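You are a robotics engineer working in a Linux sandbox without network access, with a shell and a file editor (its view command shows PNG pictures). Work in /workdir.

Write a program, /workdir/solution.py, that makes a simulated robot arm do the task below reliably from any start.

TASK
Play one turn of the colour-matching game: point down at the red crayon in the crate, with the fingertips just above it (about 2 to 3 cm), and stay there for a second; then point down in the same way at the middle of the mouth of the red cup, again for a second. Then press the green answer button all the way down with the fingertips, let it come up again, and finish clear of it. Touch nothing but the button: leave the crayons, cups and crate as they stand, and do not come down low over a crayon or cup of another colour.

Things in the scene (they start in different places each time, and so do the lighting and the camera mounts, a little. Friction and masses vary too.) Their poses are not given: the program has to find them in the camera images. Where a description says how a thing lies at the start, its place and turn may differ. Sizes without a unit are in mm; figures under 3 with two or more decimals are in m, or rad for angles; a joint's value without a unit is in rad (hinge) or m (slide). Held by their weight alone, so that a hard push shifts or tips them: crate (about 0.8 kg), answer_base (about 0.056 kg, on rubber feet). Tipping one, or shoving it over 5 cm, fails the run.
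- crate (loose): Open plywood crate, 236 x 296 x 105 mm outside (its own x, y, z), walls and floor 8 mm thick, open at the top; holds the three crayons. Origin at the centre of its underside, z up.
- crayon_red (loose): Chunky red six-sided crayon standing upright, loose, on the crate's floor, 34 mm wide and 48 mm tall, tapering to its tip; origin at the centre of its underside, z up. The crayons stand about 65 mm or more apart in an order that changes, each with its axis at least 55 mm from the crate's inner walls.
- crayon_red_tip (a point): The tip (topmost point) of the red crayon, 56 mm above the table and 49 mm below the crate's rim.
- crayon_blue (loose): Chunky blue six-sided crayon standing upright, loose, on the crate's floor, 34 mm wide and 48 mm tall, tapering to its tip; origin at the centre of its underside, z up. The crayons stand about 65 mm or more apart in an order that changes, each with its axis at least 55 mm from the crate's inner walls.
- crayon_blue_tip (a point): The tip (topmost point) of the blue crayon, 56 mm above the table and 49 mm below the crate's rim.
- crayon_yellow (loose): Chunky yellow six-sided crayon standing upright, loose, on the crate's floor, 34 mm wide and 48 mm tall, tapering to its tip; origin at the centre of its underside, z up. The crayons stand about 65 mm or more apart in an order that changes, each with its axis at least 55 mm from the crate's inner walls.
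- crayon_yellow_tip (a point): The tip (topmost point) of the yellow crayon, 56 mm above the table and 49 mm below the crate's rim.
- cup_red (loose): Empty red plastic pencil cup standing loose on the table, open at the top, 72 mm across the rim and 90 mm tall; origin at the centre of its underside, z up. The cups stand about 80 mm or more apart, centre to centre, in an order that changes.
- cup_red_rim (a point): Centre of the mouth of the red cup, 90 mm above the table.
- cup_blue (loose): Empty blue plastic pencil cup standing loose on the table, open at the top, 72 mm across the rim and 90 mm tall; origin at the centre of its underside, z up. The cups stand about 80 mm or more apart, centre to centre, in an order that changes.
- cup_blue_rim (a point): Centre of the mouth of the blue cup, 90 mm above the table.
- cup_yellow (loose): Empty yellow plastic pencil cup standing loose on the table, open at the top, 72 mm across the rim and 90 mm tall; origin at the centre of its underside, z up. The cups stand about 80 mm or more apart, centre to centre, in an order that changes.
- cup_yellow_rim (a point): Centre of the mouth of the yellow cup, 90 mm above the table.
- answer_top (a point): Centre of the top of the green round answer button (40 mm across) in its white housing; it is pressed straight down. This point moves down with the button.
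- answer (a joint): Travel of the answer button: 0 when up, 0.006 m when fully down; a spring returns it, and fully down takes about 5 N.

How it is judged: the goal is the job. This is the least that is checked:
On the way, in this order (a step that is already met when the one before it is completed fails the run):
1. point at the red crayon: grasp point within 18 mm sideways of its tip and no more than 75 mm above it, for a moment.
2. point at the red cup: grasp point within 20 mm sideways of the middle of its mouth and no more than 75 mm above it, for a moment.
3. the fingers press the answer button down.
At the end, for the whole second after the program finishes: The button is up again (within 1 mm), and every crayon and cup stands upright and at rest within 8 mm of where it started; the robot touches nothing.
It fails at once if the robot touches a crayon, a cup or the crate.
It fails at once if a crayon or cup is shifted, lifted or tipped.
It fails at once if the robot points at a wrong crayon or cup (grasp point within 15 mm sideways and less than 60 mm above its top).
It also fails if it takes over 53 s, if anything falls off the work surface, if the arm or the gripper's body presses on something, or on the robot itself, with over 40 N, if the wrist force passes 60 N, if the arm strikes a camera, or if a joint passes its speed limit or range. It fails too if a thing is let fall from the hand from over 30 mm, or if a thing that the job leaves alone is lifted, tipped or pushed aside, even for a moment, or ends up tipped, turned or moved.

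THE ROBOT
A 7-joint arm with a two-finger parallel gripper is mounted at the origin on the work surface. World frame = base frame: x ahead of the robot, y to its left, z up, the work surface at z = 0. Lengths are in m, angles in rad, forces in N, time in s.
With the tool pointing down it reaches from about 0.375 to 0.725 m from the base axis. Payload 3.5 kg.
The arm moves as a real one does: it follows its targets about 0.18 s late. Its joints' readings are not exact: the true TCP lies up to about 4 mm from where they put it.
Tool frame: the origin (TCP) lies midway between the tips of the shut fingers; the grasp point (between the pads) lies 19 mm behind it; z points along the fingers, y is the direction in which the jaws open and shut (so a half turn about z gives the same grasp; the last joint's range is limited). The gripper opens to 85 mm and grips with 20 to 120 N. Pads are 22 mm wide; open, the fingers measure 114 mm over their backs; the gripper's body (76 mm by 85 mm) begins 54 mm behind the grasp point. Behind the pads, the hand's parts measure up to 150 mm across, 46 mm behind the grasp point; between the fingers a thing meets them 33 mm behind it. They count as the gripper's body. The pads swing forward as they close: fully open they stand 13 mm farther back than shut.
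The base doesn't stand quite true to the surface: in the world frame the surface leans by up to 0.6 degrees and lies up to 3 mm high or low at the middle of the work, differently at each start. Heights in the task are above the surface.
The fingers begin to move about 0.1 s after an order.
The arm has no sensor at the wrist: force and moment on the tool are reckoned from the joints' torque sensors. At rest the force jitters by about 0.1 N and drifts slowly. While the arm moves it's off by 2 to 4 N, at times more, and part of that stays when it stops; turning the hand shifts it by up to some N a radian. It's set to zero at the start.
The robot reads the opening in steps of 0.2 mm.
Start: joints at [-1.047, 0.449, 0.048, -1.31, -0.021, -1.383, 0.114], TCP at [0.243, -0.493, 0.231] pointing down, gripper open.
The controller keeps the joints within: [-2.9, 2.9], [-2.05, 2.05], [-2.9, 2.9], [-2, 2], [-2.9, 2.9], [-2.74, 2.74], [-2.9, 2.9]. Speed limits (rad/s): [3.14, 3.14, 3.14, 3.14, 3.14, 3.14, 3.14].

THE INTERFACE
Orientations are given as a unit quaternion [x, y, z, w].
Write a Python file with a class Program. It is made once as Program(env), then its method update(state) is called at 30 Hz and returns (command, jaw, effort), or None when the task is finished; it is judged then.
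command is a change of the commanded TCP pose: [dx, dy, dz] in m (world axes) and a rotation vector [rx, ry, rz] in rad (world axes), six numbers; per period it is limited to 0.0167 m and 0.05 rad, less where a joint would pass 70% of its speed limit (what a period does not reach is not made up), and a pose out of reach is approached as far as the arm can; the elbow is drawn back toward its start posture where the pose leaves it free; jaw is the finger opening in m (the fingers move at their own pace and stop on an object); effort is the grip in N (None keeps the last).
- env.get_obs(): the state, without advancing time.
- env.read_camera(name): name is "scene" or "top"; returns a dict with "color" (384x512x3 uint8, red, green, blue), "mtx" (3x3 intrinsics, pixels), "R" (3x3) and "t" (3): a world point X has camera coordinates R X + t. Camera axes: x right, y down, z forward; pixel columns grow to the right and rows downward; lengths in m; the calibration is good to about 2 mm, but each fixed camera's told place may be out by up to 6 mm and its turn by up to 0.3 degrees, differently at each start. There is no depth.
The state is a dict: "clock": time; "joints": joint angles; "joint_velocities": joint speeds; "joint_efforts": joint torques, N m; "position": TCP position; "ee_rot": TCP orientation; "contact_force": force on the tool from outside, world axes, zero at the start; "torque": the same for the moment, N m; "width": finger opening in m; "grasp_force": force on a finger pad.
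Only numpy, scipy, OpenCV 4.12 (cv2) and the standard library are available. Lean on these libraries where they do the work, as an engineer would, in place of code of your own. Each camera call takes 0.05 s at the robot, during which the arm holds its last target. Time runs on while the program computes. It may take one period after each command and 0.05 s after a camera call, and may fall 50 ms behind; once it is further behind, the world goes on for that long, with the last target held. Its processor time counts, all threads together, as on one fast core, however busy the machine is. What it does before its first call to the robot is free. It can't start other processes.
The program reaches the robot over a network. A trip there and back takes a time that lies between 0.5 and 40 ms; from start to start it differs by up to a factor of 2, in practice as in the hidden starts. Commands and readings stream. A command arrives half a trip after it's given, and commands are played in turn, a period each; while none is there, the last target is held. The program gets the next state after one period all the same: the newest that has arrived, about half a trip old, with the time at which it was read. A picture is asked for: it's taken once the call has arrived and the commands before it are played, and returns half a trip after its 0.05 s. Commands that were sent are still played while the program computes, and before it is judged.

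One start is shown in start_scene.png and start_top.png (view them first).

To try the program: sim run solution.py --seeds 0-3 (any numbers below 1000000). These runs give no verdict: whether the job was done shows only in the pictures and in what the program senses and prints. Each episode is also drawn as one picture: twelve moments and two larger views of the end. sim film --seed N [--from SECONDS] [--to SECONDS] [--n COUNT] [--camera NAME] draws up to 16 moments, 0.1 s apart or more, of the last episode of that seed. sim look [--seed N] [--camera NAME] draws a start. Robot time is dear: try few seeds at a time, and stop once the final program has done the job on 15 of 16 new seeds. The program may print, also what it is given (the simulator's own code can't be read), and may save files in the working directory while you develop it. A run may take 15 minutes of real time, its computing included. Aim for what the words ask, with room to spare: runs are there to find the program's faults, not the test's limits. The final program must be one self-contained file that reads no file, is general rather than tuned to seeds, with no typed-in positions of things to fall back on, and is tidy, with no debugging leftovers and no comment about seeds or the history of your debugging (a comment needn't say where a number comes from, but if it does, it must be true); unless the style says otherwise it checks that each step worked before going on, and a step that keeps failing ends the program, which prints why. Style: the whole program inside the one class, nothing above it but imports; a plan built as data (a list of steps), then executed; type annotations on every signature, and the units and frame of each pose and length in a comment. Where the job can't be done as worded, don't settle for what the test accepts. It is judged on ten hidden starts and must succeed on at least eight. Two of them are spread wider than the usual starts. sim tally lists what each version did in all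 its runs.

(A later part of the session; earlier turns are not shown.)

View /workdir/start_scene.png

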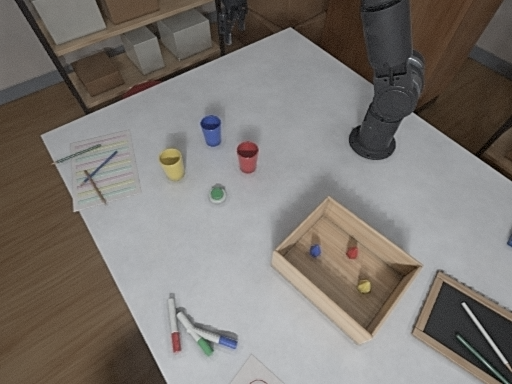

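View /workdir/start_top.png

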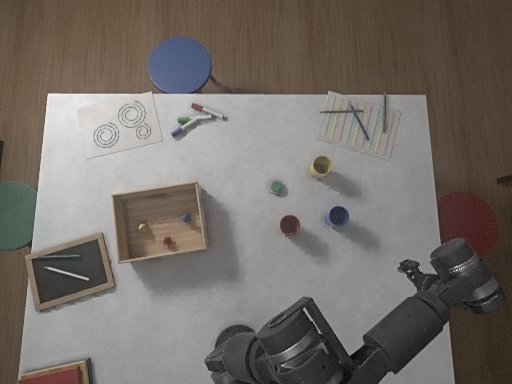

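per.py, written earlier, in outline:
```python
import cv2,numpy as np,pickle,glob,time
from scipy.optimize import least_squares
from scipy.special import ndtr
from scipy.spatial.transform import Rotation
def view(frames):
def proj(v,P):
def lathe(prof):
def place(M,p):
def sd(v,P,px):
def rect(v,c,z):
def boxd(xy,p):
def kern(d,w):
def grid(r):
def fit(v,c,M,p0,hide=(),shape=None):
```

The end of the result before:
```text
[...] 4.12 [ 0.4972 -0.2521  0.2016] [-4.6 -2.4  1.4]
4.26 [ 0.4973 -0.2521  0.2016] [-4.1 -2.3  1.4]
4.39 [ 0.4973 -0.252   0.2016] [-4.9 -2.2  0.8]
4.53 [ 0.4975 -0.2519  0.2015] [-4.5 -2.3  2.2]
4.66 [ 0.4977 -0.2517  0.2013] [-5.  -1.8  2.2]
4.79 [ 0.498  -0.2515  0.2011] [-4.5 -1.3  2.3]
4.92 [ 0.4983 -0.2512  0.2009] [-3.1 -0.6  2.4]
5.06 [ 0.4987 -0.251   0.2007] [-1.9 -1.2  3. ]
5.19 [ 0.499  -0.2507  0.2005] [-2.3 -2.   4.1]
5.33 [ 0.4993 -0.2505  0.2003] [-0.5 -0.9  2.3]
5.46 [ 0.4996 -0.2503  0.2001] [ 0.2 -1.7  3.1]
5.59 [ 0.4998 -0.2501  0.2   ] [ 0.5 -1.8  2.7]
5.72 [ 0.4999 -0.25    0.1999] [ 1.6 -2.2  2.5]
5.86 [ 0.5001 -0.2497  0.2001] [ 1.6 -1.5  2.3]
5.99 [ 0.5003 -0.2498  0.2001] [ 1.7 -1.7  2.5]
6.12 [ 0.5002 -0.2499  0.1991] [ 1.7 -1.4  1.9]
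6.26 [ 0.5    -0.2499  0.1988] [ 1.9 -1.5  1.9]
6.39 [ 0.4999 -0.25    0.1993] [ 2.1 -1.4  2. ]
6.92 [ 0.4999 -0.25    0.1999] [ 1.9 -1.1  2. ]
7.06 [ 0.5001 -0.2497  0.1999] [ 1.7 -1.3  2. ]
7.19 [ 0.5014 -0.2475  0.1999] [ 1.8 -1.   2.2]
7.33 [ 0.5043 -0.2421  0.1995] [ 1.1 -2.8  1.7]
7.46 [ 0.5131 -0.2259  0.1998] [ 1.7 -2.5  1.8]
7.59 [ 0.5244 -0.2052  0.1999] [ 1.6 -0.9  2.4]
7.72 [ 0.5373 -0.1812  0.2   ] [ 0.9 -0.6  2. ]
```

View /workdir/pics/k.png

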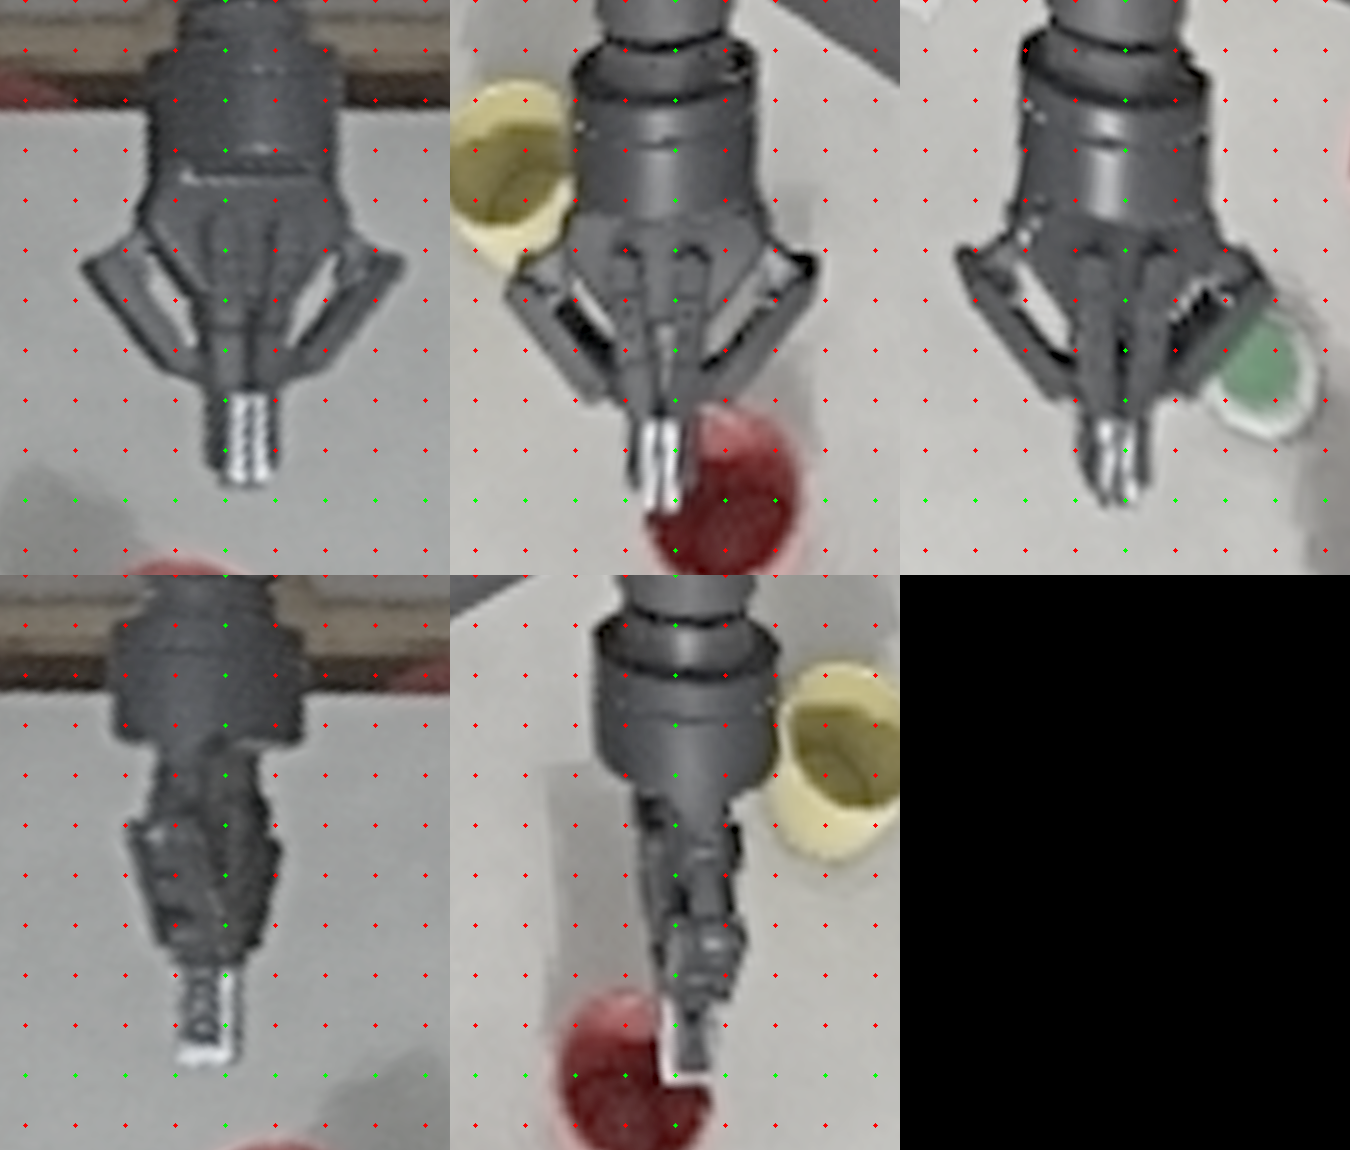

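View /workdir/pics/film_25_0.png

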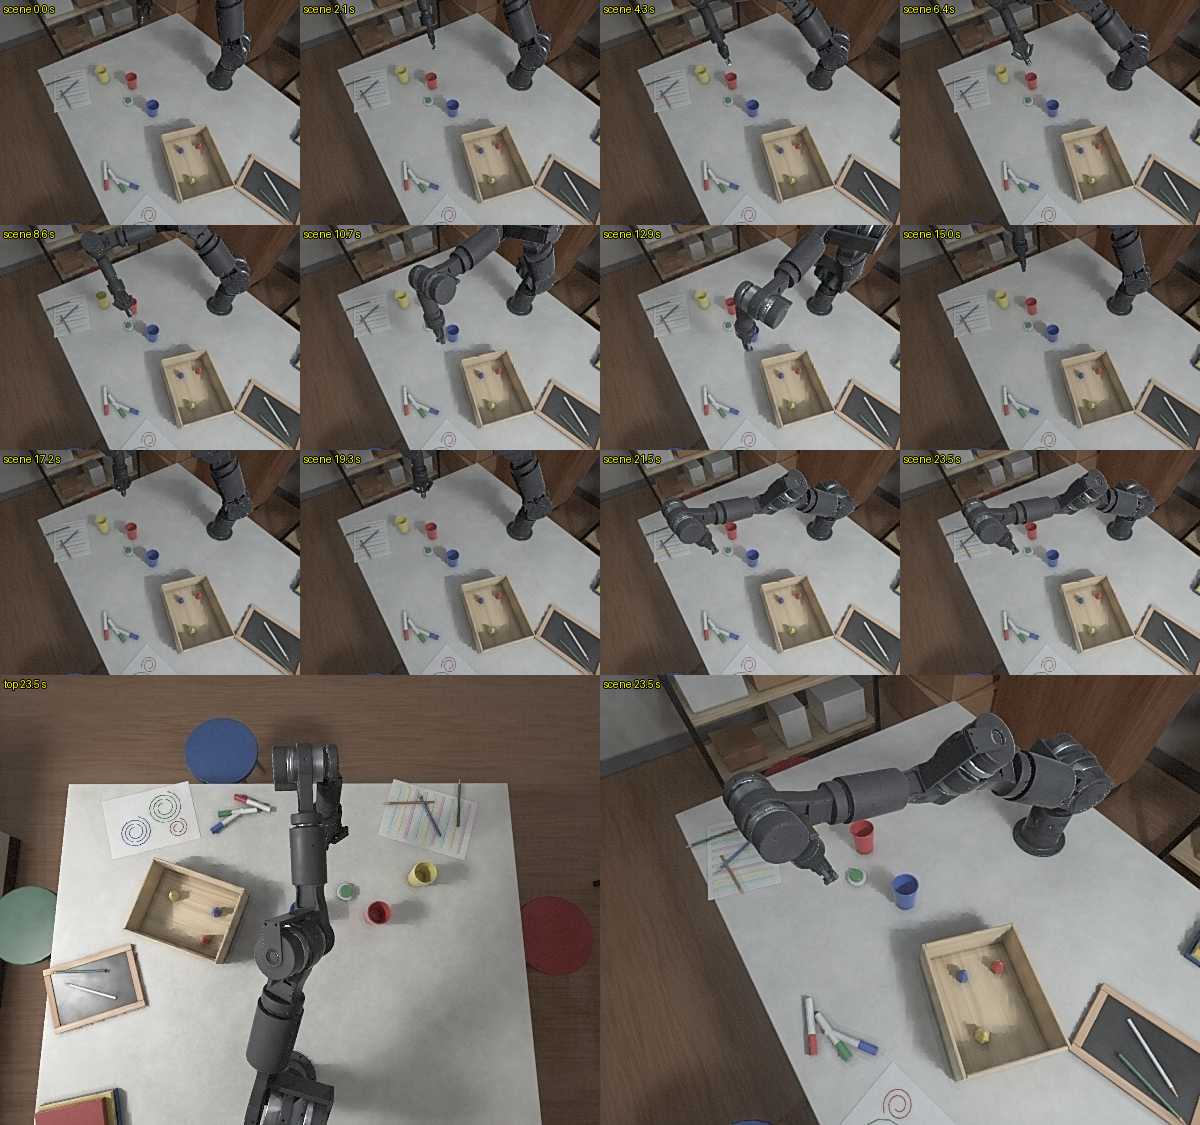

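```bash
cd /workdir; cat > k2.py <<'E'
import pickle,cv2,numpy as np
from per import *
Ro=Rotation
log,pics=pickle.load(open('data/ex.pkl','rb'))
Q=np.array([s['joints'] for s in log]);P=np.array([s['position'] for s in log])
R=Ro.identity(len(Q));A=[np.tile(np.eye(3)[:,2:],(len(Q),1,1))];names=['0z']
for i,(a,sg) in enumerate(zip('zyzyzyz',[1,1,1,-1,1,-1,1])):
    R=R*Ro.from_euler(a,Q[:,i]*sg)
    cols={0:[0,1],1:[0,2],2:[0,1],3:[0,2],4:[0,1],5:[0,2],6:[]}[i]
    A.append(R.as_matrix()[:,:,cols]);names+=[f'{i+1}'+'xyz'[c] for c in cols]
A=np.concatenate(A,2).reshape(-1,len(names));x=np.linalg.lstsq(A,P.ravel(),rcond=None)[0]
print(dict(zip(names,x.round(4).tolist())),(A@x-P.ravel()).std())
for f in sorted(glob.glob('data/s*.pkl')):
    V,Ms,out,info,sc=run(pickle.load(open(f,'rb')));b=out['top','button']
    print(f[6:9],'btn',b.round(3),'r %.3f'%np.hypot(*b),'crate %.3f'%boxd(b,out['top','crate']),'cups',sorted(round(float(np.hypot(*(b-out['top',c])))-.036,3) for c in('red','blue','yellow'))[:2],'r cray %.3f cup %.3f'%(np.hypot(*out['top','crayon']),np.hypot(*out['top','red'])),'wall %.3f'%boxd(out['top','crayon'],out['top','crate']))
E
OMP_NUM_THREADS=1 python3 k2.py
```

```text
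{'0z': 0.2478, '1x': 0.0, '1y': 0.0709, '2x': -0.0, '2z': 0.4157, '3x': -0.0, '3y': -0.0679, '4x': 0.0, '4z': 0.3697, '5x': -0.0, '5y': -0.0567, '6x': 0.0, '6z': 0.3207} 2.248300851042811e-16
000 btn [ 0.574 -0.184] r 0.603 crate 0.312 cups [0.083, 0.126] r cray 0.495 cup 0.566 wall -0.050
001 btn [ 0.694 -0.034] r 0.695 crate 0.178 cups [0.161, 0.17] r cray 0.700 cup 0.680 wall -0.063
002 btn [ 0.715 -0.086] r 0.720 crate 0.132 cups [0.134, 0.222] r cray 0.680 cup 0.617 wall -0.055
003 btn [ 0.562 -0.028] r 0.563 crate 0.159 cups [0.095, 0.194] r cray 0.505 cup 0.524 wall -0.056
004 btn [0.677 0.006] r 0.677 crate 0.054 cups [0.2, 0.25] r cray 0.574 cup 0.518 wall -0.075
005 btn [ 0.641 -0.092] r 0.648 crate 0.128 cups [0.051, 0.116] r cray 0.541 cup 0.598 wall -0.084
006 btn [ 0.601 -0.078] r 0.606 crate 0.240 cups [0.094, 0.152] r cray 0.470 cup 0.548 wall -0.115
007 btn [ 0.627 -0.176] r 0.651 crate 0.299 cups [0.093, 0.16] r cray 0.605 cup 0.539 wall -0.057
008 btn [ 0.616 -0.196] r 0.646 crate 0.334 cups [0.112, 0.127] r cray 0.543 cup 0.490 wall -0.114
009 btn [ 0.605 -0.058] r 0.607 crate 0.059 cups [0.061, 0.131] r cray 0.563 cup 0.591 wall -0.079
010 btn [ 0.598 -0.016] r 0.598 crate 0.073 cups [0.118, 0.171] r cray 0.572 cup 0.459 wall -0.100
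011 btn [ 0.54 -0.27] r 0.604 crate 0.372 cups [0.06, 0.109] r cray 0.663 cup 0.508 wall -0.099
012 btn [ 0.702 -0.054] r 0.704 crate 0.226 cups [0.099, 0.167] r cray 0.631 cup 0.605 wall -0.070
013 btn [ 0.688 -0.132] r 0.701 crate 0.304 cups [0.056, 0.156] r cray 0.497 cup 0.625 wall -0.079
014 btn [ 0.609 -0.16 ] r 0.630 crate 0.141 cups [0.072, 0.113] r cray 0.645 cup 0.498 wall -0.109
015 btn [ 0.636 -0.298] r 0.702 crate 0.386 cups [0.077, 0.143] r cray 0.684 cup 0.621 wall -0.095
016 btn [ 0.693 -0.14 ] r 0.707 crate 0.301 cups [0.212, 0.213] r cray 0.628 cup 0.648 wall -0.070
017 btn [ 0.542 -0.101] r 0.551 crate 0.191 cups [0.074, 0.076] r cray 0.545 cup 0.477 wall -0.065
018 btn [ 0.597 -0.141] r 0.613 crate 0.176 cups [0.079, 0.081] r cray 0.506 cup 0.496 wall -0.060
019 btn [ 0.663 -0.248] r 0.708 crate 0.325 cups [0.099, 0.132] r cray 0.618 cup 0.560 wall -0.059
020 btn [ 0.608 -0.166] r 0.631 crate 0.148 cups [0.154, 0.164] r cray 0.580 cup 0.458 wall -0.063
021 btn [ 0.609 -0.061] r 0.612 crate 0.177 cups [0.082, 0.133] r cray 0.524 cup 0.497 wall -0.094
022 btn [ 0.662 -0.253] r 0.709 crate 0.430 cups [0.103, 0.204] r cray 0.585 cup 0.509 wall -0.050
023 btn [ 0.669 -0.115] r 0.679 crate 0.292 cups [0.087, 0.161] r cray 0.640 cup 0.610 wall -0.066
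```

```bash
cd /workdir; cat > solution.py <<'E'
from dataclasses import dataclass
from itertools import product
from typing import Any, Callable, Iterator, Optional

import cv2
import numpy as np
from scipy.optimize import least_squares
from scipy.spatial.transform import Rotation
from scipy.special import ndtr


class Program:
    """Point at the red crayon, point at the red cup, press the green button.

    The things are found by fitting their known shapes to both cameras' pictures. The shut
    hand is then shown to the cameras, which ties the pictures to the arm's own readings.

    Lengths are in m, angles in rad, forces in N and times in s; px are image pixels.
    World frame: the robot's base, x ahead, y left, z up.
    Tool frame: origin at the shut fingertips (TCP), z along the fingers, y across the jaws.
    A thing's "place" is [x, y, yaw] on the table, world frame.
    A hand "pose" is [radius, azimuth, z, twist, lean out, lean left]: the TCP in cylindrical
    world coordinates, the hand's turn about its axis (0: tool x points away from the base),
    and its lean from upright, away from the base and to the left.
    """

    class StepFailed(Exception):
        """A step did not do what it is for; the message says why."""

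    @dataclass(frozen=True)
    class Step:
        name: str
        action: Callable[..., Iterator[np.ndarray]]  # yields one command per period
        args: tuple = ()

    @dataclass(frozen=True)
    class Shape:
        colour: str  # key of View.colours
        rings: tuple  # (radius, height above the table) of a round thing's outline, m
        middle: float  # height above the table of the outline's middle, m
        noise: float  # expected error of the fitted outline's position, px

    @dataclass
    class View:
        mtx: np.ndarray  # intrinsics, px
        rot: np.ndarray  # world to camera frame
        shift: np.ndarray  # world origin in the camera frame, m
        grey: np.ndarray  # brightness, 1 for the table
        colours: dict  # strength of each colour per pixel, 0 for grey

    # Things.
    SHAPES = {
        "crate": Shape("wood", (), 0.085, 0.7),
        "red crayon": Shape("red", ((0.016, 0.008), (0.016, 0.026), (0.003, 0.056)), 0.026, 0.4),
        "red cup": Shape("red", ((0.027, 0.0), (0.036, 0.090)), 0.055, 0.4),
        "blue cup": Shape("blue", ((0.027, 0.0), (0.036, 0.090)), 0.055, 0.4),
        "yellow cup": Shape("yellow", ((0.027, 0.0), (0.036, 0.090)), 0.055, 0.4),
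        "button": Shape("green", ((0.020, 0.014), (0.020, 0.020)), 0.017, 0.3),
    }
    CUPS = ("red cup", "blue cup", "yellow cup")
    CRATE_HALF = (0.118, 0.148)  # outer half sizes, crate frame, m
    CRATE_HEIGHT = 0.105  # above the table, m
    CRATE_WALL = 0.008  # thickness, m
    BUTTON_TRAVEL = 0.006  # m

    # The shut hand, tool frame, m: rows of (depth behind the TCP, half size in x, in y).
    HAND_ENVELOPE = ((0.0, 0.012, 0.015), (0.038, 0.014, 0.017), (0.046, 0.020, 0.036),
                     (0.072, 0.020, 0.054), (0.073, 0.038, 0.055), (0.087, 0.038, 0.066),
                     (0.100, 0.038, 0.066), (0.125, 0.038, 0.043), (0.180, 0.038, 0.043))
    FINGERS = ((0.002, 0.011, 0.008), (0.010, 0.008, 0.014), (0.060, 0.011, 0.015))
    LINKAGE = ((0.042, 0.007, 0.017), (0.047, 0.009, 0.033), (0.088, 0.009, 0.064),
               (0.093, 0.007, 0.061), (0.105, 0.007, 0.040))
    PALM = ((0.090, 0.014, 0.030), (0.110, 0.014, 0.043), (0.135, 0.014, 0.037))

    # The arm.
    SHOULDER = (0.0, 0.0, 0.248)  # world frame, m
    WRIST_DEPTH = 0.321  # behind the TCP, m
    MAX_STRETCH = 0.768  # shoulder to wrist with the elbow still bent, m
    WORK_RADII = (0.30, 0.77)  # things are sought this far from the base axis, m

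    # Motion.
    PERIOD = 1 / 30  # s
    SPEED = 0.30  # peak, m/s
    DESCENT_SPEED = 0.12  # peak, m/s
    TURN_RATE = 1.0  # peak, rad/s
    TRAVEL_HEIGHT = 0.170  # TCP z between things, world frame, m
    POINT_GAP = 0.025  # fingertips above the thing pointed at, m
    POINT_TIME = 1.2  # s
    SIGHT_HEIGHT = 0.190  # TCP z while the hand is shown to the cameras, world frame, m
    SIGHT_LEAN = 0.9  # rad
    WANTED_CLEARANCE = 0.025  # hand to cups and crate, m
    LEAST_CLEARANCE = 0.005  # m
    BUMP_FORCE = 20.0  # N
    GRIP = 20.0  # N

    # The press.
    PRESS_GAP = 0.012  # the slow stroke starts this far above the button, m
    PRESS_SPEED = 0.005  # m/s
    PRESS_FORCE = 10.0  # twice what the spring takes, so the button is at its stop, N
    PRESS_TOLERANCE = 0.006  # on the height at which the stop is met, m

    # Vision.
    CAMERAS = ("top", "scene")
    CELL = 0.004  # of the search grid on the table, m
    ATTEMPTS = 3

    def __init__(self, env: Any) -> None:
        self.env = env
        self.state: dict = env.get_obs()
        self.pose = self._measured_pose()  # as last commanded
        self.views: dict = {}  # camera -> View of the untouched table
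        self.seen: dict = {}  # camera -> thing -> place by that camera alone
        self.places: dict = {}  # thing -> place, in the world frame as the arm reads it
        self.table_z: dict = {}  # thing -> z of the table under it, same frame, m
        self.tried_spots: list = []  # world [x, y] where the hand has been shown, m
        self.goal = self.pose.copy()  # the low pose under the present hover
        step = self.Step
        self.plan = [
            step("find the things", self._survey),
            step("shut the fingers", self._shut_fingers),
            step("show the hand to the cameras", self._calibrate),
            step("go over the red crayon", self._hover, ("red crayon", self.POINT_GAP, 0.0)),
            step("point at the red crayon", self._point),
            step("rise from the red crayon", self._rise),
            step("go over the red cup", self._hover, ("red cup", self.POINT_GAP, 0.0)),
            step("point at the red cup", self._point),
            step("rise from the red cup", self._rise),
            step("go over the button", self._hover, ("button", -self.BUTTON_TRAVEL, 0.3)),
            step("press the button", self._press),
            step("let the button come up", self._release),
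            step("rise clear of the button", self._rise),
        ]
        self.commands = self._execute()

    def update(self, state: dict) -> Optional[tuple]:
        self.state = state
        command = next(self.commands, None)
        return None if command is None else (command, 0.0, self.GRIP)

    def _execute(self) -> Iterator[np.ndarray]:
        """Run the plan; a step that keeps failing ends it, with the hand raised."""
        for step in self.plan:
            for attempt in range(1, self.ATTEMPTS + 1):
                try:
                    yield from step.action(*step.args)
                    break
                except self.StepFailed as why:
                    print(f"Attempt {attempt} to {step.name} failed: {why}")
            else:
                print(f"Stopped: could not {step.name}.")
                raised = self._at_height(self.pose, max(self.pose[2], self.TRAVEL_HEIGHT))
                yield from self._glide(raised, self.DESCENT_SPEED)
                return
        print("Turn played.")

    # ---------------------------------------------------------------- steps

    def _survey(self) -> Iterator[np.ndarray]:
        """Place every thing by the top camera, and by the scene camera where it sees it."""
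        yield from self._wait(self.PERIOD)
        self.views = {camera: self._look(camera) for camera in self.CAMERAS}
        top, scene = self.views["top"], self.views["scene"]
        places = self._search(top)
        for name in self.SHAPES:
            place = self._fit(top, name, places)
            if place is None:
                raise self.StepFailed(f"nothing in the top picture has the {name}'s outline")
            places[name] = place
        self.seen = {"top": places, "scene": {}}
        # The crate's large outline gives the cameras' disagreement, a start for the small things.
        crate = self._fit(scene, "crate", places)
        offset = 0.0 if crate is None else (crate - places["crate"]) * [1, 1, 0]
        guesses = {name: place + offset for name, place in places.items()}
        for name in self.SHAPES:
            place = self._fit(scene, name, guesses)
            if place is not None:
                self.seen["scene"][name] = place

    def _shut_fingers(self) -> Iterator[np.ndarray]:
        for _ in range(round(1.5 / self.PERIOD)):
            if self.state["width"] < 0.002:
                return
            yield np.zeros(6)
        raise self.StepFailed(f"they stay {self.state['width'] * 1e3:.0f} mm apart")

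    def _calibrate(self) -> Iterator[np.ndarray]:
        """Sight the hand near the button and bring the things into the arm's frame."""
        yield from self._move(self._sighting_pose(), self.SPEED, 0.01)
        hand = {camera: self._sight_hand(self._look(camera)) for camera in self.CAMERAS}
        self._adjust(hand)

    def _hover(self, name: str, gap: float, max_lean: float) -> Iterator[np.ndarray]:
        """Travel to above the pose with the fingertips `gap` (m) over the thing's top."""
        z = self.table_z[name] + self.SHAPES[name].rings[-1][1] + gap
        self.goal = self._choose_pose(np.r_[self.places[name][:2], z], max_lean)
        yield from self._move(self._at_height(self.goal, self.TRAVEL_HEIGHT), self.SPEED, 0.002)

    def _point(self) -> Iterator[np.ndarray]:
        yield from self._move(self.goal, self.DESCENT_SPEED, 0.0015)
        yield from self._wait(self.POINT_TIME)
        miss = np.linalg.norm(self._pose_error()[:3])
        if miss > 0.003:
            raise self.StepFailed(f"the fingertips drifted by {miss * 1e3:.1f} mm")

    def _rise(self) -> Iterator[np.ndarray]:
        yield from self._move(self._at_height(self.goal, self.TRAVEL_HEIGHT), self.SPEED, 0.006)

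    def _press(self) -> Iterator[np.ndarray]:
        """Creep straight down until the force shows the button's stop, at its due height."""
        bottom = self.goal[2]
        start = bottom + self.BUTTON_TRAVEL + self.PRESS_GAP
        yield from self._move(self._at_height(self.goal, start), self.DESCENT_SPEED, 0.0015)
        # Joint friction offsets the force reading, so its zero is taken while creeping.
        forces: list = []
        zero_span = slice(round(0.5 / self.PERIOD), round(1.0 / self.PERIOD))
        while len(forces) < zero_span.stop or (
                np.mean(forces[-3:]) - np.median(forces[zero_span]) < self.PRESS_FORCE):
            if self.pose[2] < bottom - 2 * self.PRESS_TOLERANCE:
                raise self.StepFailed("the fingers met no stop")
            lower = self.pose[2] - self.PRESS_SPEED * self.PERIOD
            yield self._command(self._at_height(self.pose, lower))
            forces.append(self.state["contact_force"][2])
        yield from self._wait(0.4)
        force = self.state["contact_force"][2] - np.median(forces[zero_span])
        miss = self.state["position"][2] - bottom
        if miss > self.PRESS_TOLERANCE or force < 0.7 * self.PRESS_FORCE:
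            raise self.StepFailed(f"stopped {miss * 1e3:.1f} mm high with {force:.1f} N")
        print(f"Button down with {force:.1f} N, {miss * 1e3:+.1f} mm from the expected height.")

    def _release(self) -> Iterator[np.ndarray]:
        above = self.goal[2] + self.BUTTON_TRAVEL + self.PRESS_GAP
        yield from self._move(self._at_height(self.goal, above), 0.04, 0.004)

    # ---------------------------------------------------------------- motion

    @staticmethod
    def _frame(pose: np.ndarray) -> tuple[np.ndarray, Rotation]:
        """TCP position (m) and tool orientation of a pose, world frame."""
        radius, azimuth, z, twist, out, left = pose
        rotation = (Rotation.from_euler("z", azimuth) * Rotation.from_rotvec([-left, out, 0.0])
                    * Rotation.from_euler("xz", [np.pi, twist]))
        return np.array([radius * np.cos(azimuth), radius * np.sin(azimuth), z]), rotation

    @staticmethod
    def _at_height(pose: np.ndarray, z: float) -> np.ndarray:
        """The same pose with the TCP at world z (m)."""
        return np.r_[pose[:2], z, pose[3:]]

    def _measured_pose(self) -> np.ndarray:
        """The pose of a hand that points straight down, from the arm's readings."""
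        x, y, z = self.state["position"]
        azimuth = np.arctan2(y, x)
        side = (Rotation.from_euler("z", -azimuth)
                * Rotation.from_quat(self.state["ee_rot"])).apply([1.0, 0.0, 0.0])
        return np.array([np.hypot(x, y), azimuth, z, np.arctan2(side[1], side[0]), 0.0, 0.0])

    def _pose_error(self) -> np.ndarray:
        """Shift (m) and rotation vector (rad) from measured to commanded pose, world axes."""
        position, rotation = self._frame(self.pose)
        turn = rotation * Rotation.from_quat(self.state["ee_rot"]).inv()
        return np.r_[position - self.state["position"], turn.as_rotvec()]

    def _command(self, pose: np.ndarray) -> np.ndarray:
        """Make `pose` the commanded one; returns the change (m, rad; world axes)."""
        (old_position, old_rotation), (position, rotation) = map(self._frame, (self.pose, pose))
        self.pose = pose
        return np.r_[position - old_position, (rotation * old_rotation.inv()).as_rotvec()]

    def _wait(self, seconds: float) -> Iterator[np.ndarray]:
        for _ in range(round(seconds / self.PERIOD)):
            yield np.zeros(6)

    def _glide(self, goal: np.ndarray, speed: float) -> Iterator[np.ndarray]:
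        """Command a smooth path round the base to `goal`, at up to `speed` (m/s)."""
        start, change = self.pose, goal - self.pose
        length = np.linalg.norm(change[:3] * [1.0, max(start[0], goal[0]), 1.0])
        turn = np.hypot(change[1] + change[3], np.linalg.norm(change[4:]))
        duration = max(0.3, np.pi / 2 * max(length / speed, turn / self.TURN_RATE))
        for phase in np.linspace(0.0, np.pi, int(duration / self.PERIOD) + 2)[1:]:
            yield self._command(start + change * (1 - np.cos(phase)) / 2)

    def _move(self, goal: np.ndarray, speed: float, tolerance: float) -> Iterator[np.ndarray]:
        """Glide to `goal`, then trim until the TCP rests within `tolerance` (m) of it."""
        descending = goal[2] < self.pose[2]
        force = self.state["contact_force"][2]
        for command in self._glide(goal, speed):
            yield command
            if descending and self.state["contact_force"][2] - force > self.BUMP_FORCE:
                raise self.StepFailed("the hand met something on the way down")
        for _ in range(4):
            yield from self._wait(0.45)
            error = self._pose_error()
            miss, skew = np.linalg.norm(error[:3]), np.linalg.norm(error[3:])
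            if miss < tolerance and skew < 0.02:
                return
            if miss > 0.02 or skew > 0.1:
                break
            for _ in range(5):
                yield 0.8 * error / 5
        raise self.StepFailed(f"the hand stays {miss * 1e3:.1f} mm and {skew:.3f} rad off")

    # ---------------------------------------------------------------- choice of poses

    @staticmethod
    def _corners(sections: Any) -> np.ndarray:
        """Tool-frame corner points (m) of rows of (depth, half size in x, in y)."""
        return np.array([[sx * x, sy * y, -depth] for depth, x, y in sections
                         for sx, sy in product((-1, 1), repeat=2)])

    def _crate_distance(self, xy: np.ndarray, place: np.ndarray) -> np.ndarray:
        """Distance (m) of world [x, y] points from the crate's outer faces, negative inside."""
        cos, sin = np.cos(place[2]), np.sin(place[2])
        beyond = np.abs((xy - place[:2]) @ [[cos, -sin], [sin, cos]]) - self.CRATE_HALF
        return np.linalg.norm(np.maximum(beyond, 0), axis=-1) + np.minimum(beyond.max(-1), 0)

    def _clearance(self, points: np.ndarray) -> float:
        """Least distance (m) from world points to the crate's walls and the cups."""
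        half_wall = self.CRATE_WALL / 2
        from_wall = self._crate_distance(points[:, :2], self.places["crate"]) + half_wall
        gaps = [(np.abs(from_wall) - half_wall, self.table_z["crate"] + self.CRATE_HEIGHT)]
        for cup in self.CUPS:
            radius, height = self.SHAPES[cup].rings[-1]
            from_axis = np.linalg.norm(points[:, :2] - self.places[cup][:2], axis=1)
            gaps.append((from_axis - radius, self.table_z[cup] + height))
        return min(np.hypot(np.maximum(side, 0), np.maximum(points[:, 2] - top, 0)).min()
                   for side, top in gaps)

    def _choose_pose(self, tcp: np.ndarray, max_lean: float) -> np.ndarray:
        """The pose at `tcp` (world, m) with ample clearance and the least lean and twist."""
        envelope = np.array(self.HAND_ENVELOPE)
        depths = np.union1d(envelope[:, 0], np.arange(0.0, envelope[-1, 0], 0.01))
        square = [(a, b) for a, b in product(np.linspace(-1, 1, 9), repeat=2) if 1 in np.abs([a, b])]
        half_x, half_y = (np.interp(depths, envelope[:, 0], envelope[:, i]) for i in (1, 2))
        skin = np.array([[a * x, b * y, -depth] for depth, x, y in zip(depths, half_x, half_y)
                         for a, b in square])
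        best, best_merit, best_clearance = None, -np.inf, 0.0
        for lean in np.arange(0.0, max_lean + 1e-6, 0.075):
            headings = np.radians(np.arange(0, 360, 30)) if lean else [0.0]
            for heading, twist in product(headings, np.radians(np.arange(-90, 90, 15))):
                pose = np.array([np.hypot(*tcp[:2]), np.arctan2(tcp[1], tcp[0]), tcp[2], twist,
                                 lean * np.cos(heading), lean * np.sin(heading)])
                raised, rotation = self._frame(self._at_height(pose, self.TRAVEL_HEIGHT))
                wrist = raised - rotation.apply([0.0, 0.0, self.WRIST_DEPTH])
                if lean and np.linalg.norm(wrist - self.SHOULDER) > self.MAX_STRETCH:
                    continue
                clearance = self._clearance(tcp + rotation.apply(skin))
                merit = (min(clearance, self.WANTED_CLEARANCE) + 0.1 * clearance - 0.03 * lean
                         - 0.0005 * abs(twist - self.pose[3]))
                if merit > best_merit:
                    best, best_merit, best_clearance = pose, merit, clearance
            if best_clearance >= self.WANTED_CLEARANCE:
                break
        if best_clearance < self.LEAST_CLEARANCE:
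            raise self.StepFailed(f"the hand would have only {best_clearance * 1e3:.0f} mm of room")
        return best

    def _sighting_pose(self) -> np.ndarray:
        """An untried pose near the button where both cameras see the hand over bare table.

        The hand leans to the right with its jaws radial, so its flat side faces the cameras.
        """
        button = self.seen["top"]["button"][:2]
        outline = self._corners(self.FINGERS + self.LINKAGE)
        best, best_cost = None, np.inf
        for radius, swing in product(np.linspace(0.50, 0.68, 7), np.linspace(-0.4, 0.4, 11)):
            pose = np.array([radius, np.arctan2(button[1], button[0]) + swing, self.SIGHT_HEIGHT,
                             -np.pi / 2, 0.0, -self.SIGHT_LEAN])
            tcp, rotation = self._frame(pose)
            if any(np.linalg.norm(tcp[:2] - spot) < 0.05 for spot in self.tried_spots):
                continue
            cost = 0.3 * np.linalg.norm(tcp[:2] - button)
            for view in self.views.values():
                points = tcp + rotation.apply(outline)
                pixels = self._pixels_around(view, points, 5)
                behind = view.grey[pixels[:, 1], pixels[:, 0]]
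                cost += np.sqrt(np.mean((behind - 1.0) ** 2)) if behind.size else 1.0
            if cost < best_cost:
                best, best_cost = pose, cost
        self.tried_spots.append(self._frame(best)[0][:2])
        return best

    # ---------------------------------------------------------------- vision

    def _look(self, camera: str) -> View:
        """Average a few pictures, white-balance them on the table and score their colours."""
        shots = [self.env.read_camera(camera) for _ in range(3)]
        image = np.mean([shot["color"] for shot in shots], axis=0, dtype=np.float32)
        view = self.View(shots[0]["mtx"], shots[0]["R"], shots[0]["t"], image.mean(2), {})
        cells, in_reach = self._table_grid()
        image /= np.median(self._rectify(view, image, cells, 0.0)[in_reach], axis=0)
        view.grey = image.mean(2)
        # The pictures carry colour at a lower resolution than brightness.
        brightness = cv2.GaussianBlur(view.grey, (0, 0), 1.3) + 0.05
        r, g, b = cv2.split(image / brightness[..., None])
        view.colours = {"red": r - g - np.maximum(g - b, 0), "green": g - np.maximum(r, b),
                        "blue": b - np.maximum(r, g), "yellow": np.minimum(r, g) - b, "wood": r - b}
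        return view

    @staticmethod
    def _project(view: View, points: np.ndarray) -> np.ndarray:
        """Image [column, row] (px) of world points (m)."""
        rays = (points @ view.rot.T + view.shift) @ view.mtx.T
        return rays[..., :2] / rays[..., 2:]

    def _table_grid(self) -> tuple[np.ndarray, np.ndarray]:
        """World [x, y] (m) of the search grid's cells, and which of them are within reach."""
        cells = np.moveaxis(np.mgrid[0.0:0.96:self.CELL, -0.8:0.8:self.CELL], 0, -1)
        radius = np.linalg.norm(cells, axis=-1)
        ahead = cells[..., 0] > 0.5 * np.abs(cells[..., 1])
        return cells, ahead & (radius > self.WORK_RADII[0]) & (radius < self.WORK_RADII[1])

    def _rectify(self, view: View, image: np.ndarray, cells: np.ndarray, z: float) -> np.ndarray:
        """Sample an image over world [x, y] cells (m) at height z (m)."""
        pixels = self._project(view, np.dstack([cells, np.full(cells.shape[:2], z)]))
        return cv2.remap(image, pixels.astype(np.float32), None, cv2.INTER_LINEAR)

    def _solid(self, name: str, place: np.ndarray) -> np.ndarray:
        """World points (m) whose convex hull is the thing standing at `place`."""
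        if name == "crate":
            x, y = self.CRATE_HALF
            points = np.array(list(product((-x, x), (-y, y), (0.0, self.CRATE_HEIGHT))))
        else:
            angles = np.linspace(0, 2 * np.pi, 24, endpoint=False)
            points = np.vstack([np.c_[r * np.cos(angles), r * np.sin(angles), np.full(24, z)]
                                for r, z in self.SHAPES[name].rings])
        return Rotation.from_euler("z", place[2]).apply(points) + [place[0], place[1], 0.0]

    def _outline_distance(self, view: View, points: np.ndarray, pixels: np.ndarray) -> np.ndarray:
        """Distance (px) of pixels from the outline of world points' hull, negative inside."""
        image = self._project(view, points)
        hull = image[cv2.convexHull(image.astype(np.float32), returnPoints=False)[:, 0]]
        edges = np.roll(hull, -1, axis=0) - hull
        normals = np.c_[edges[:, 1], -edges[:, 0]] / np.linalg.norm(edges, axis=1)[:, None]
        return (pixels @ normals.T - (normals * hull).sum(1)).max(-1)

    def _pixels_around(self, view: View, points: np.ndarray, margin: int) -> np.ndarray:
        """The picture's [column, row] pixels within `margin` (px) of world points' hull."""
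        image = self._project(view, points)
        low = np.maximum(image.min(0) - margin, 0).astype(int)
        high = np.clip(image.max(0) + margin + 1, low, view.grey.shape[::-1]).astype(int)
        pixels = np.mgrid[low[0]:high[0], low[1]:high[1]].reshape(2, -1).T
        return pixels[self._outline_distance(view, points, pixels) < margin]

    def _search(self, view: View) -> dict:
        """Rough places of all things, by matched filters on the rectified top view."""
        cells, in_reach = self._table_grid()

        def best_match(image: np.ndarray, distance: np.ndarray, border: float,
                       allowed: np.ndarray) -> tuple[float, np.ndarray]:
            """Greatest contrast of a shape against its `border` (m), and its world [x, y] (m)."""
            inside, around = distance < 0, (distance >= 0) & (distance < border)
            kernel = np.float32(inside / inside.sum() - around / around.sum())
            contrast = np.where(allowed, cv2.filter2D(image, -1, kernel), -np.inf)
            return contrast.max(), cells.reshape(-1, 2)[contrast.argmax()]

        def kernel_cells(half_size: float) -> np.ndarray:
            count = round(half_size / self.CELL)
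            return np.moveaxis(np.mgrid[-count:count + 1, -count:count + 1], 0, -1) * self.CELL

        wood = self._rectify(view, view.colours["wood"], cells, self.SHAPES["crate"].middle)
        wood, offsets = np.clip(wood / 0.2, 0, 1), kernel_cells(0.22)
        yaws = np.radians(np.arange(0, 180, 5))
        matches = [best_match(wood, self._crate_distance(offsets, np.r_[0, 0, yaw]), 0.03, in_reach)
                   for yaw in yaws]
        best = np.argmax([contrast for contrast, _ in matches])
        if matches[best][0] < 0.3:
            raise self.StepFailed("the crate is not to be seen")
        places = {"crate": np.r_[matches[best][1], yaws[best]]}

        from_crate = self._crate_distance(cells, places["crate"])
        for name in ("red crayon", "button", *self.CUPS):
            shape = self.SHAPES[name]
            allowed = from_crate < -0.03 if name == "red crayon" else in_reach & (from_crate > 0.015)
            image = self._rectify(view, view.colours[shape.colour], cells, shape.middle)
            image = np.maximum(image - np.median(image[allowed]), 0)
            if name != "red crayon":
                image[from_crate < 0.005] = 0
            radius = max(r for r, _ in shape.rings)
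            distance = np.linalg.norm(kernel_cells(radius + 0.016), axis=-1) - radius
            contrast, xy = best_match(image, distance, 0.012, allowed)
            if contrast < 0.04:
                raise self.StepFailed(f"the {name} is not to be seen")
            places[name] = np.r_[xy, 0.0]
        return places

    def _unobstructed(self, view: View, name: str, places: dict, pixels: np.ndarray) -> np.ndarray:
        """Which pixels can show the thing's outline without another thing in the way."""
        if name == "red crayon":
            rim = self._solid("crate", places["crate"])[1::2]
            return self._outline_distance(view, rim, pixels) < -4
        return np.all([self._outline_distance(view, self._solid(other, places[other]), pixels) > 2
                       for other in ("crate", *self.CUPS) if other != name], axis=0)

    def _fit(self, view: View, name: str, places: dict) -> Optional[np.ndarray]:
        """Refine a thing's place on its coloured outline; None if hidden or a poor match."""
        start = places[name]
        solid = self._solid(name, start)
        pixels = self._pixels_around(view, solid, 8)
        distance = self._outline_distance(view, solid, pixels)
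        usable = self._unobstructed(view, name, places, pixels) & (distance > -8)
        if np.sum(usable & (distance < -1)) < max(8, 0.5 * np.sum((distance < -1) & (distance > -8))):
            return None
        pixels = pixels[usable]
        strength = view.colours[self.SHAPES[name].colour][pixels[:, 1], pixels[:, 0]]
        units = np.array([0.003, 0.003, 0.03 if name == "crate" else 0.0])  # about a pixel each

        def outline(change: np.ndarray) -> np.ndarray:
            return self._outline_distance(view, self._solid(name, start + units * change[:3]), pixels)

        def misfit(change: np.ndarray, cover: np.ndarray) -> np.ndarray:
            """The last entry of `change` swells the outline (px), as blur and shading do."""
            return np.r_[ndtr((change[3] - outline(change)) / 1.1) - cover, 0.5 * change[3]]

        change = np.zeros(4)
        for _ in range(2):
            distance = outline(change)
            inside, outside = strength[distance < -1], strength[distance > 3]
            if not inside.size or not outside.size:
                return None
            contrast = np.percentile(inside, 40) - np.median(outside)
            if contrast < 0.04:
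                return None
            cover = np.clip((strength - np.median(outside)) / contrast, 0, 1)
            result = least_squares(misfit, change, args=(cover,), loss="soft_l1", f_scale=0.2,
                                   ftol=1e-4, max_nfev=25)
            change = result.x
        good = np.sqrt(np.mean(result.fun ** 2)) < 0.25 and abs(change[3]) < 2
        return start + units * change[:3] if good else None

    def _sight_hand(self, view: View) -> np.ndarray:
        """Where the TCP shows (px), by matching the dark edge of the fingers and linkage."""
        zoom, half, search = 4, 42, 10  # samples per px; half sizes of template and search, px
        tcp, rotation = self.state["position"], Rotation.from_quat(self.state["ee_rot"])
        centre = self._project(view, tcp + rotation.apply([0.0, 0.0, -0.06]))

        def window(size: int) -> np.ndarray:
            ticks = np.arange(-size * zoom, size * zoom + 1) / zoom
            return centre + np.dstack(np.meshgrid(ticks, ticks))

        fingers, linkage, palm = (
            self._outline_distance(view, tcp + rotation.apply(self._corners(part)), window(half))
            for part in (self.FINGERS, self.LINKAGE, self.PALM))
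        distance = np.minimum(np.minimum(fingers, linkage), palm)
        # Bright just outside the outline and dark just inside; the palm's edge is left out.
        template = distance * np.exp(-0.5 * (distance / 0.8) ** 2) * (palm > distance)
        outer, inner = np.maximum(template, 0), np.maximum(-template, 0)
        template = np.float32(outer / outer.sum() - inner / inner.sum())
        patch = cv2.remap(view.grey, np.float32(window(half + search)), None, cv2.INTER_CUBIC,
                          borderMode=cv2.BORDER_REPLICATE)
        _, contrast, _, peak = cv2.minMaxLoc(cv2.matchTemplate(patch, template, cv2.TM_CCORR))
        offset = np.array(peak) / zoom - search
        if contrast < 0.12 or np.abs(offset).max() >= search:
            raise self.StepFailed("a camera does not show the hand where it should be")
        return self._project(view, tcp) + offset

    def _adjust(self, hand: dict) -> None:
        """Bundle adjustment of all sightings; `hand` is the TCP's pixel in each camera.

        Each camera's turn (rad) and place (m), the arm's error (m) and the table's height (m)
        and slopes are unknowns, held to their stated spreads, beside the things' world x, y (m).
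        """
        names = list(self.SHAPES)
        spread = np.r_[([0.002] * 3 + [0.0035] * 3) * 2, [0.0018] * 3, 0.002, 0.005, 0.005]
        first_xy = np.array([self.seen["top"][name][:2] for name in names])

        def unpack(values: np.ndarray) -> tuple[np.ndarray, np.ndarray, np.ndarray]:
            """Camera errors, arm error, and the things' feet on the table."""
            errors = values[:spread.size] * spread
            xy = first_xy + 0.003 * values[spread.size:].reshape(-1, 2)
            z = errors[15] + (xy - first_xy.mean(0)) @ errors[16:]
            return errors[:12].reshape(2, 6), errors[12:15], np.c_[xy, z]

        def misfit(values: np.ndarray) -> np.ndarray:
            """Misfits of the sightings, then of the unknowns, in standard deviations."""
            camera_errors, arm_error, feet = unpack(values)
            rows = []
            for camera, error in zip(self.CAMERAS, camera_errors):
                told = self.views[camera]
                turn = Rotation.from_rotvec(error[:3]).as_matrix()
                true = self.View(told.mtx, turn @ told.rot, turn @ told.shift + error[3:], told.grey, {})
                tcp = self.state["position"] + arm_error
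                rows.append((self._project(true, tcp) - hand[camera]) / 0.4)
                for name, place in self.seen[camera].items():
                    shape = self.SHAPES[name]
                    shown = self._project(told, np.r_[place[:2], shape.middle])
                    middle = feet[names.index(name)] + [0.0, 0.0, shape.middle]
                    rows.append((self._project(true, middle) - shown) / shape.noise)
            return np.concatenate([*rows, values[:spread.size]])

        result = least_squares(misfit, np.zeros(spread.size + first_xy.size), loss="soft_l1",
                               f_scale=2.5, ftol=1e-4)
        if np.sqrt(np.mean(result.fun ** 2)) > 1.6:
            raise self.StepFailed("the cameras and the arm disagree")
        _, arm_error, feet = unpack(result.x)
        for name, foot in zip(names, feet - arm_error):
            self.places[name] = np.r_[foot[:2], self.seen["top"][name][2]]
            self.table_z[name] = foot[2]
E
cat > off.py <<'E'
import pickle,glob,time,numpy as np,cv2,sys
import solution
from solution import Program
from scipy.spatial.transform import Rotation
class Env:
    def __init__(s,d):s.d=d;s.i=0
    def get_obs(s):return s.d['obs']
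    def read_camera(s,n):s.i+=1;return s.d[n][s.i%3]
if __name__=='__main__':
  D=[]
  for f in sorted(glob.glob('data/s*.pkl')):
    d=pickle.load(open(f,'rb'));p=Program(Env(d));t=time.process_time();list(p._survey());t1=time.process_time()
    sp=p._sighting_pose();t2=time.process_time()
    p.places=p.seen['top'];p.table_z={n:0 for n in p.places}
    g=p._choose_pose(np.r_[p.places['button'][:2],.014],.3);t3=time.process_time()
    print(f[6:9],'t %.2f %.2f %.2f'%(t1-t,t2-t1,t3-t2),'missing',set(p.SHAPES)-set(p.seen['scene']),'spot',p._frame(sp)[0][:2].round(2),'btn',g[3:].round(2))
    D.append([(p.seen['scene'].get(n,np.full(3,np.nan))-p.seen['top'][n])[:2] for n in p.SHAPES])
  D=np.array(D)*1e3;print(np.nanmean(D,0).round(1).tolist(),np.nanstd(D-np.nanmean(D,1,keepdims=True),0).round(1).tolist())
  log,pics=pickle.load(open('data/ex.pkl','rb'))
  for k in(2,3):
    p=Program(Env(pics[k]))
    for n in p.CAMERAS:
        v=p._look(n);print(k,n,p._sight_hand(v)-p._project(v,p.state['position']))
E
OMP_NUM_THREADS=1 python3 off.py
```

```text
000 t 1.90 0.11 0.01 missing set() spot [ 0.67 -0.1 ] btn [1.05 0.   0.  ]
001 t 1.81 0.08 0.01 missing set() spot [ 0.47 -0.18] btn [0.26 0.   0.  ]
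002 t 1.53 0.08 0.01 missing set() spot [ 0.67 -0.14] btn [-0.26  0.    0.  ]
003 t 1.62 0.08 0.01 missing set() spot [ 0.65 -0.19] btn [1.05 0.   0.  ]
004 t 1.59 0.08 0.11 missing set() spot [0.68 0.01] btn [-1.05  0.08 -0.13]
005 t 1.83 0.13 0.30 missing set() spot [ 0.63 -0.25] btn [0.79 0.13 0.07]
006 t 2.02 0.13 0.01 missing set() spot [ 0.43 -0.25] btn [-1.05  0.    0.  ]
007 t 2.26 0.11 0.01 missing set() spot [ 0.64 -0.24] btn [0.52 0.   0.  ]
008 t 1.60 0.08 0.01 missing set() spot [ 0.65 -0.21] btn [-0.26  0.    0.  ]
009 t 1.63 0.08 0.20 missing set() spot [ 0.61 -0.21] btn [-1.31  0.3   0.  ]
010 t 1.63 0.09 0.01 missing set() spot [ 0.68 -0.07] btn [-1.05  0.    0.  ]
011 t 1.65 0.08 0.06 missing set() spot [ 0.58 -0.29] btn [0.79 0.04 0.06]
012 t 1.64 0.08 0.01 missing set() spot [ 0.6  -0.25] btn [-0.52  0.    0.  ]
013 t 1.60 0.08 0.06 missing set() spot [ 0.66 -0.18] btn [0.52 0.06 0.04]
014 t 1.67 0.08 0.01 missing set() spot [ 0.64 -0.22] btn [0.52 0.   0.  ]
015 t 1.68 0.08 0.01 missing set() spot [ 0.62 -0.29] btn [-0.79  0.    0.  ]
016 t 1.63 0.08 0.01 missing set() spot [ 0.5  -0.19] btn [0. 0. 0.]
017 t 1.65 0.09 0.11 missing set() spot [ 0.68 -0.07] btn [ 0.79  0.13 -0.08]
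018 t 1.91 0.08 0.01 missing set() spot [ 0.62 -0.2 ] btn [-0.52  0.    0.  ]
019 t 1.67 0.10 0.01 missing set() spot [ 0.41 -0.28] btn [1.05 0.   0.  ]
020 t 1.61 0.08 0.01 missing set() spot [ 0.64 -0.23] btn [-1.57  0.    0.  ]
021 t 1.61 0.08 0.01 missing set() spot [ 0.66 -0.17] btn [0. 0. 0.]
022 t 1.69 0.09 0.01 missing set() spot [ 0.64 -0.24] btn [0.52 0.   0.  ]
023 t 1.75 0.09 0.01 missing set() spot [ 0.64 -0.22] btn [0. 0. 0.]
[[-1.6, -0.3], [-2.5, -0.7], [-1.1, 1.7], [-1.0, 0.8], [0.0, 1.9], [-1.0, 1.2]] [[1.7, 1.4], [1.1, 1.3], [1.1, 2.1], [0.6, 1.5], [1.1, 1.4], [0.8, 1.1]]
2 top [ 0.  -1.5]
2 scene [ 1.25 -2.5 ]
3 top [ 0.  -1.5]
3 scene [ 1.5  -2.25]
```

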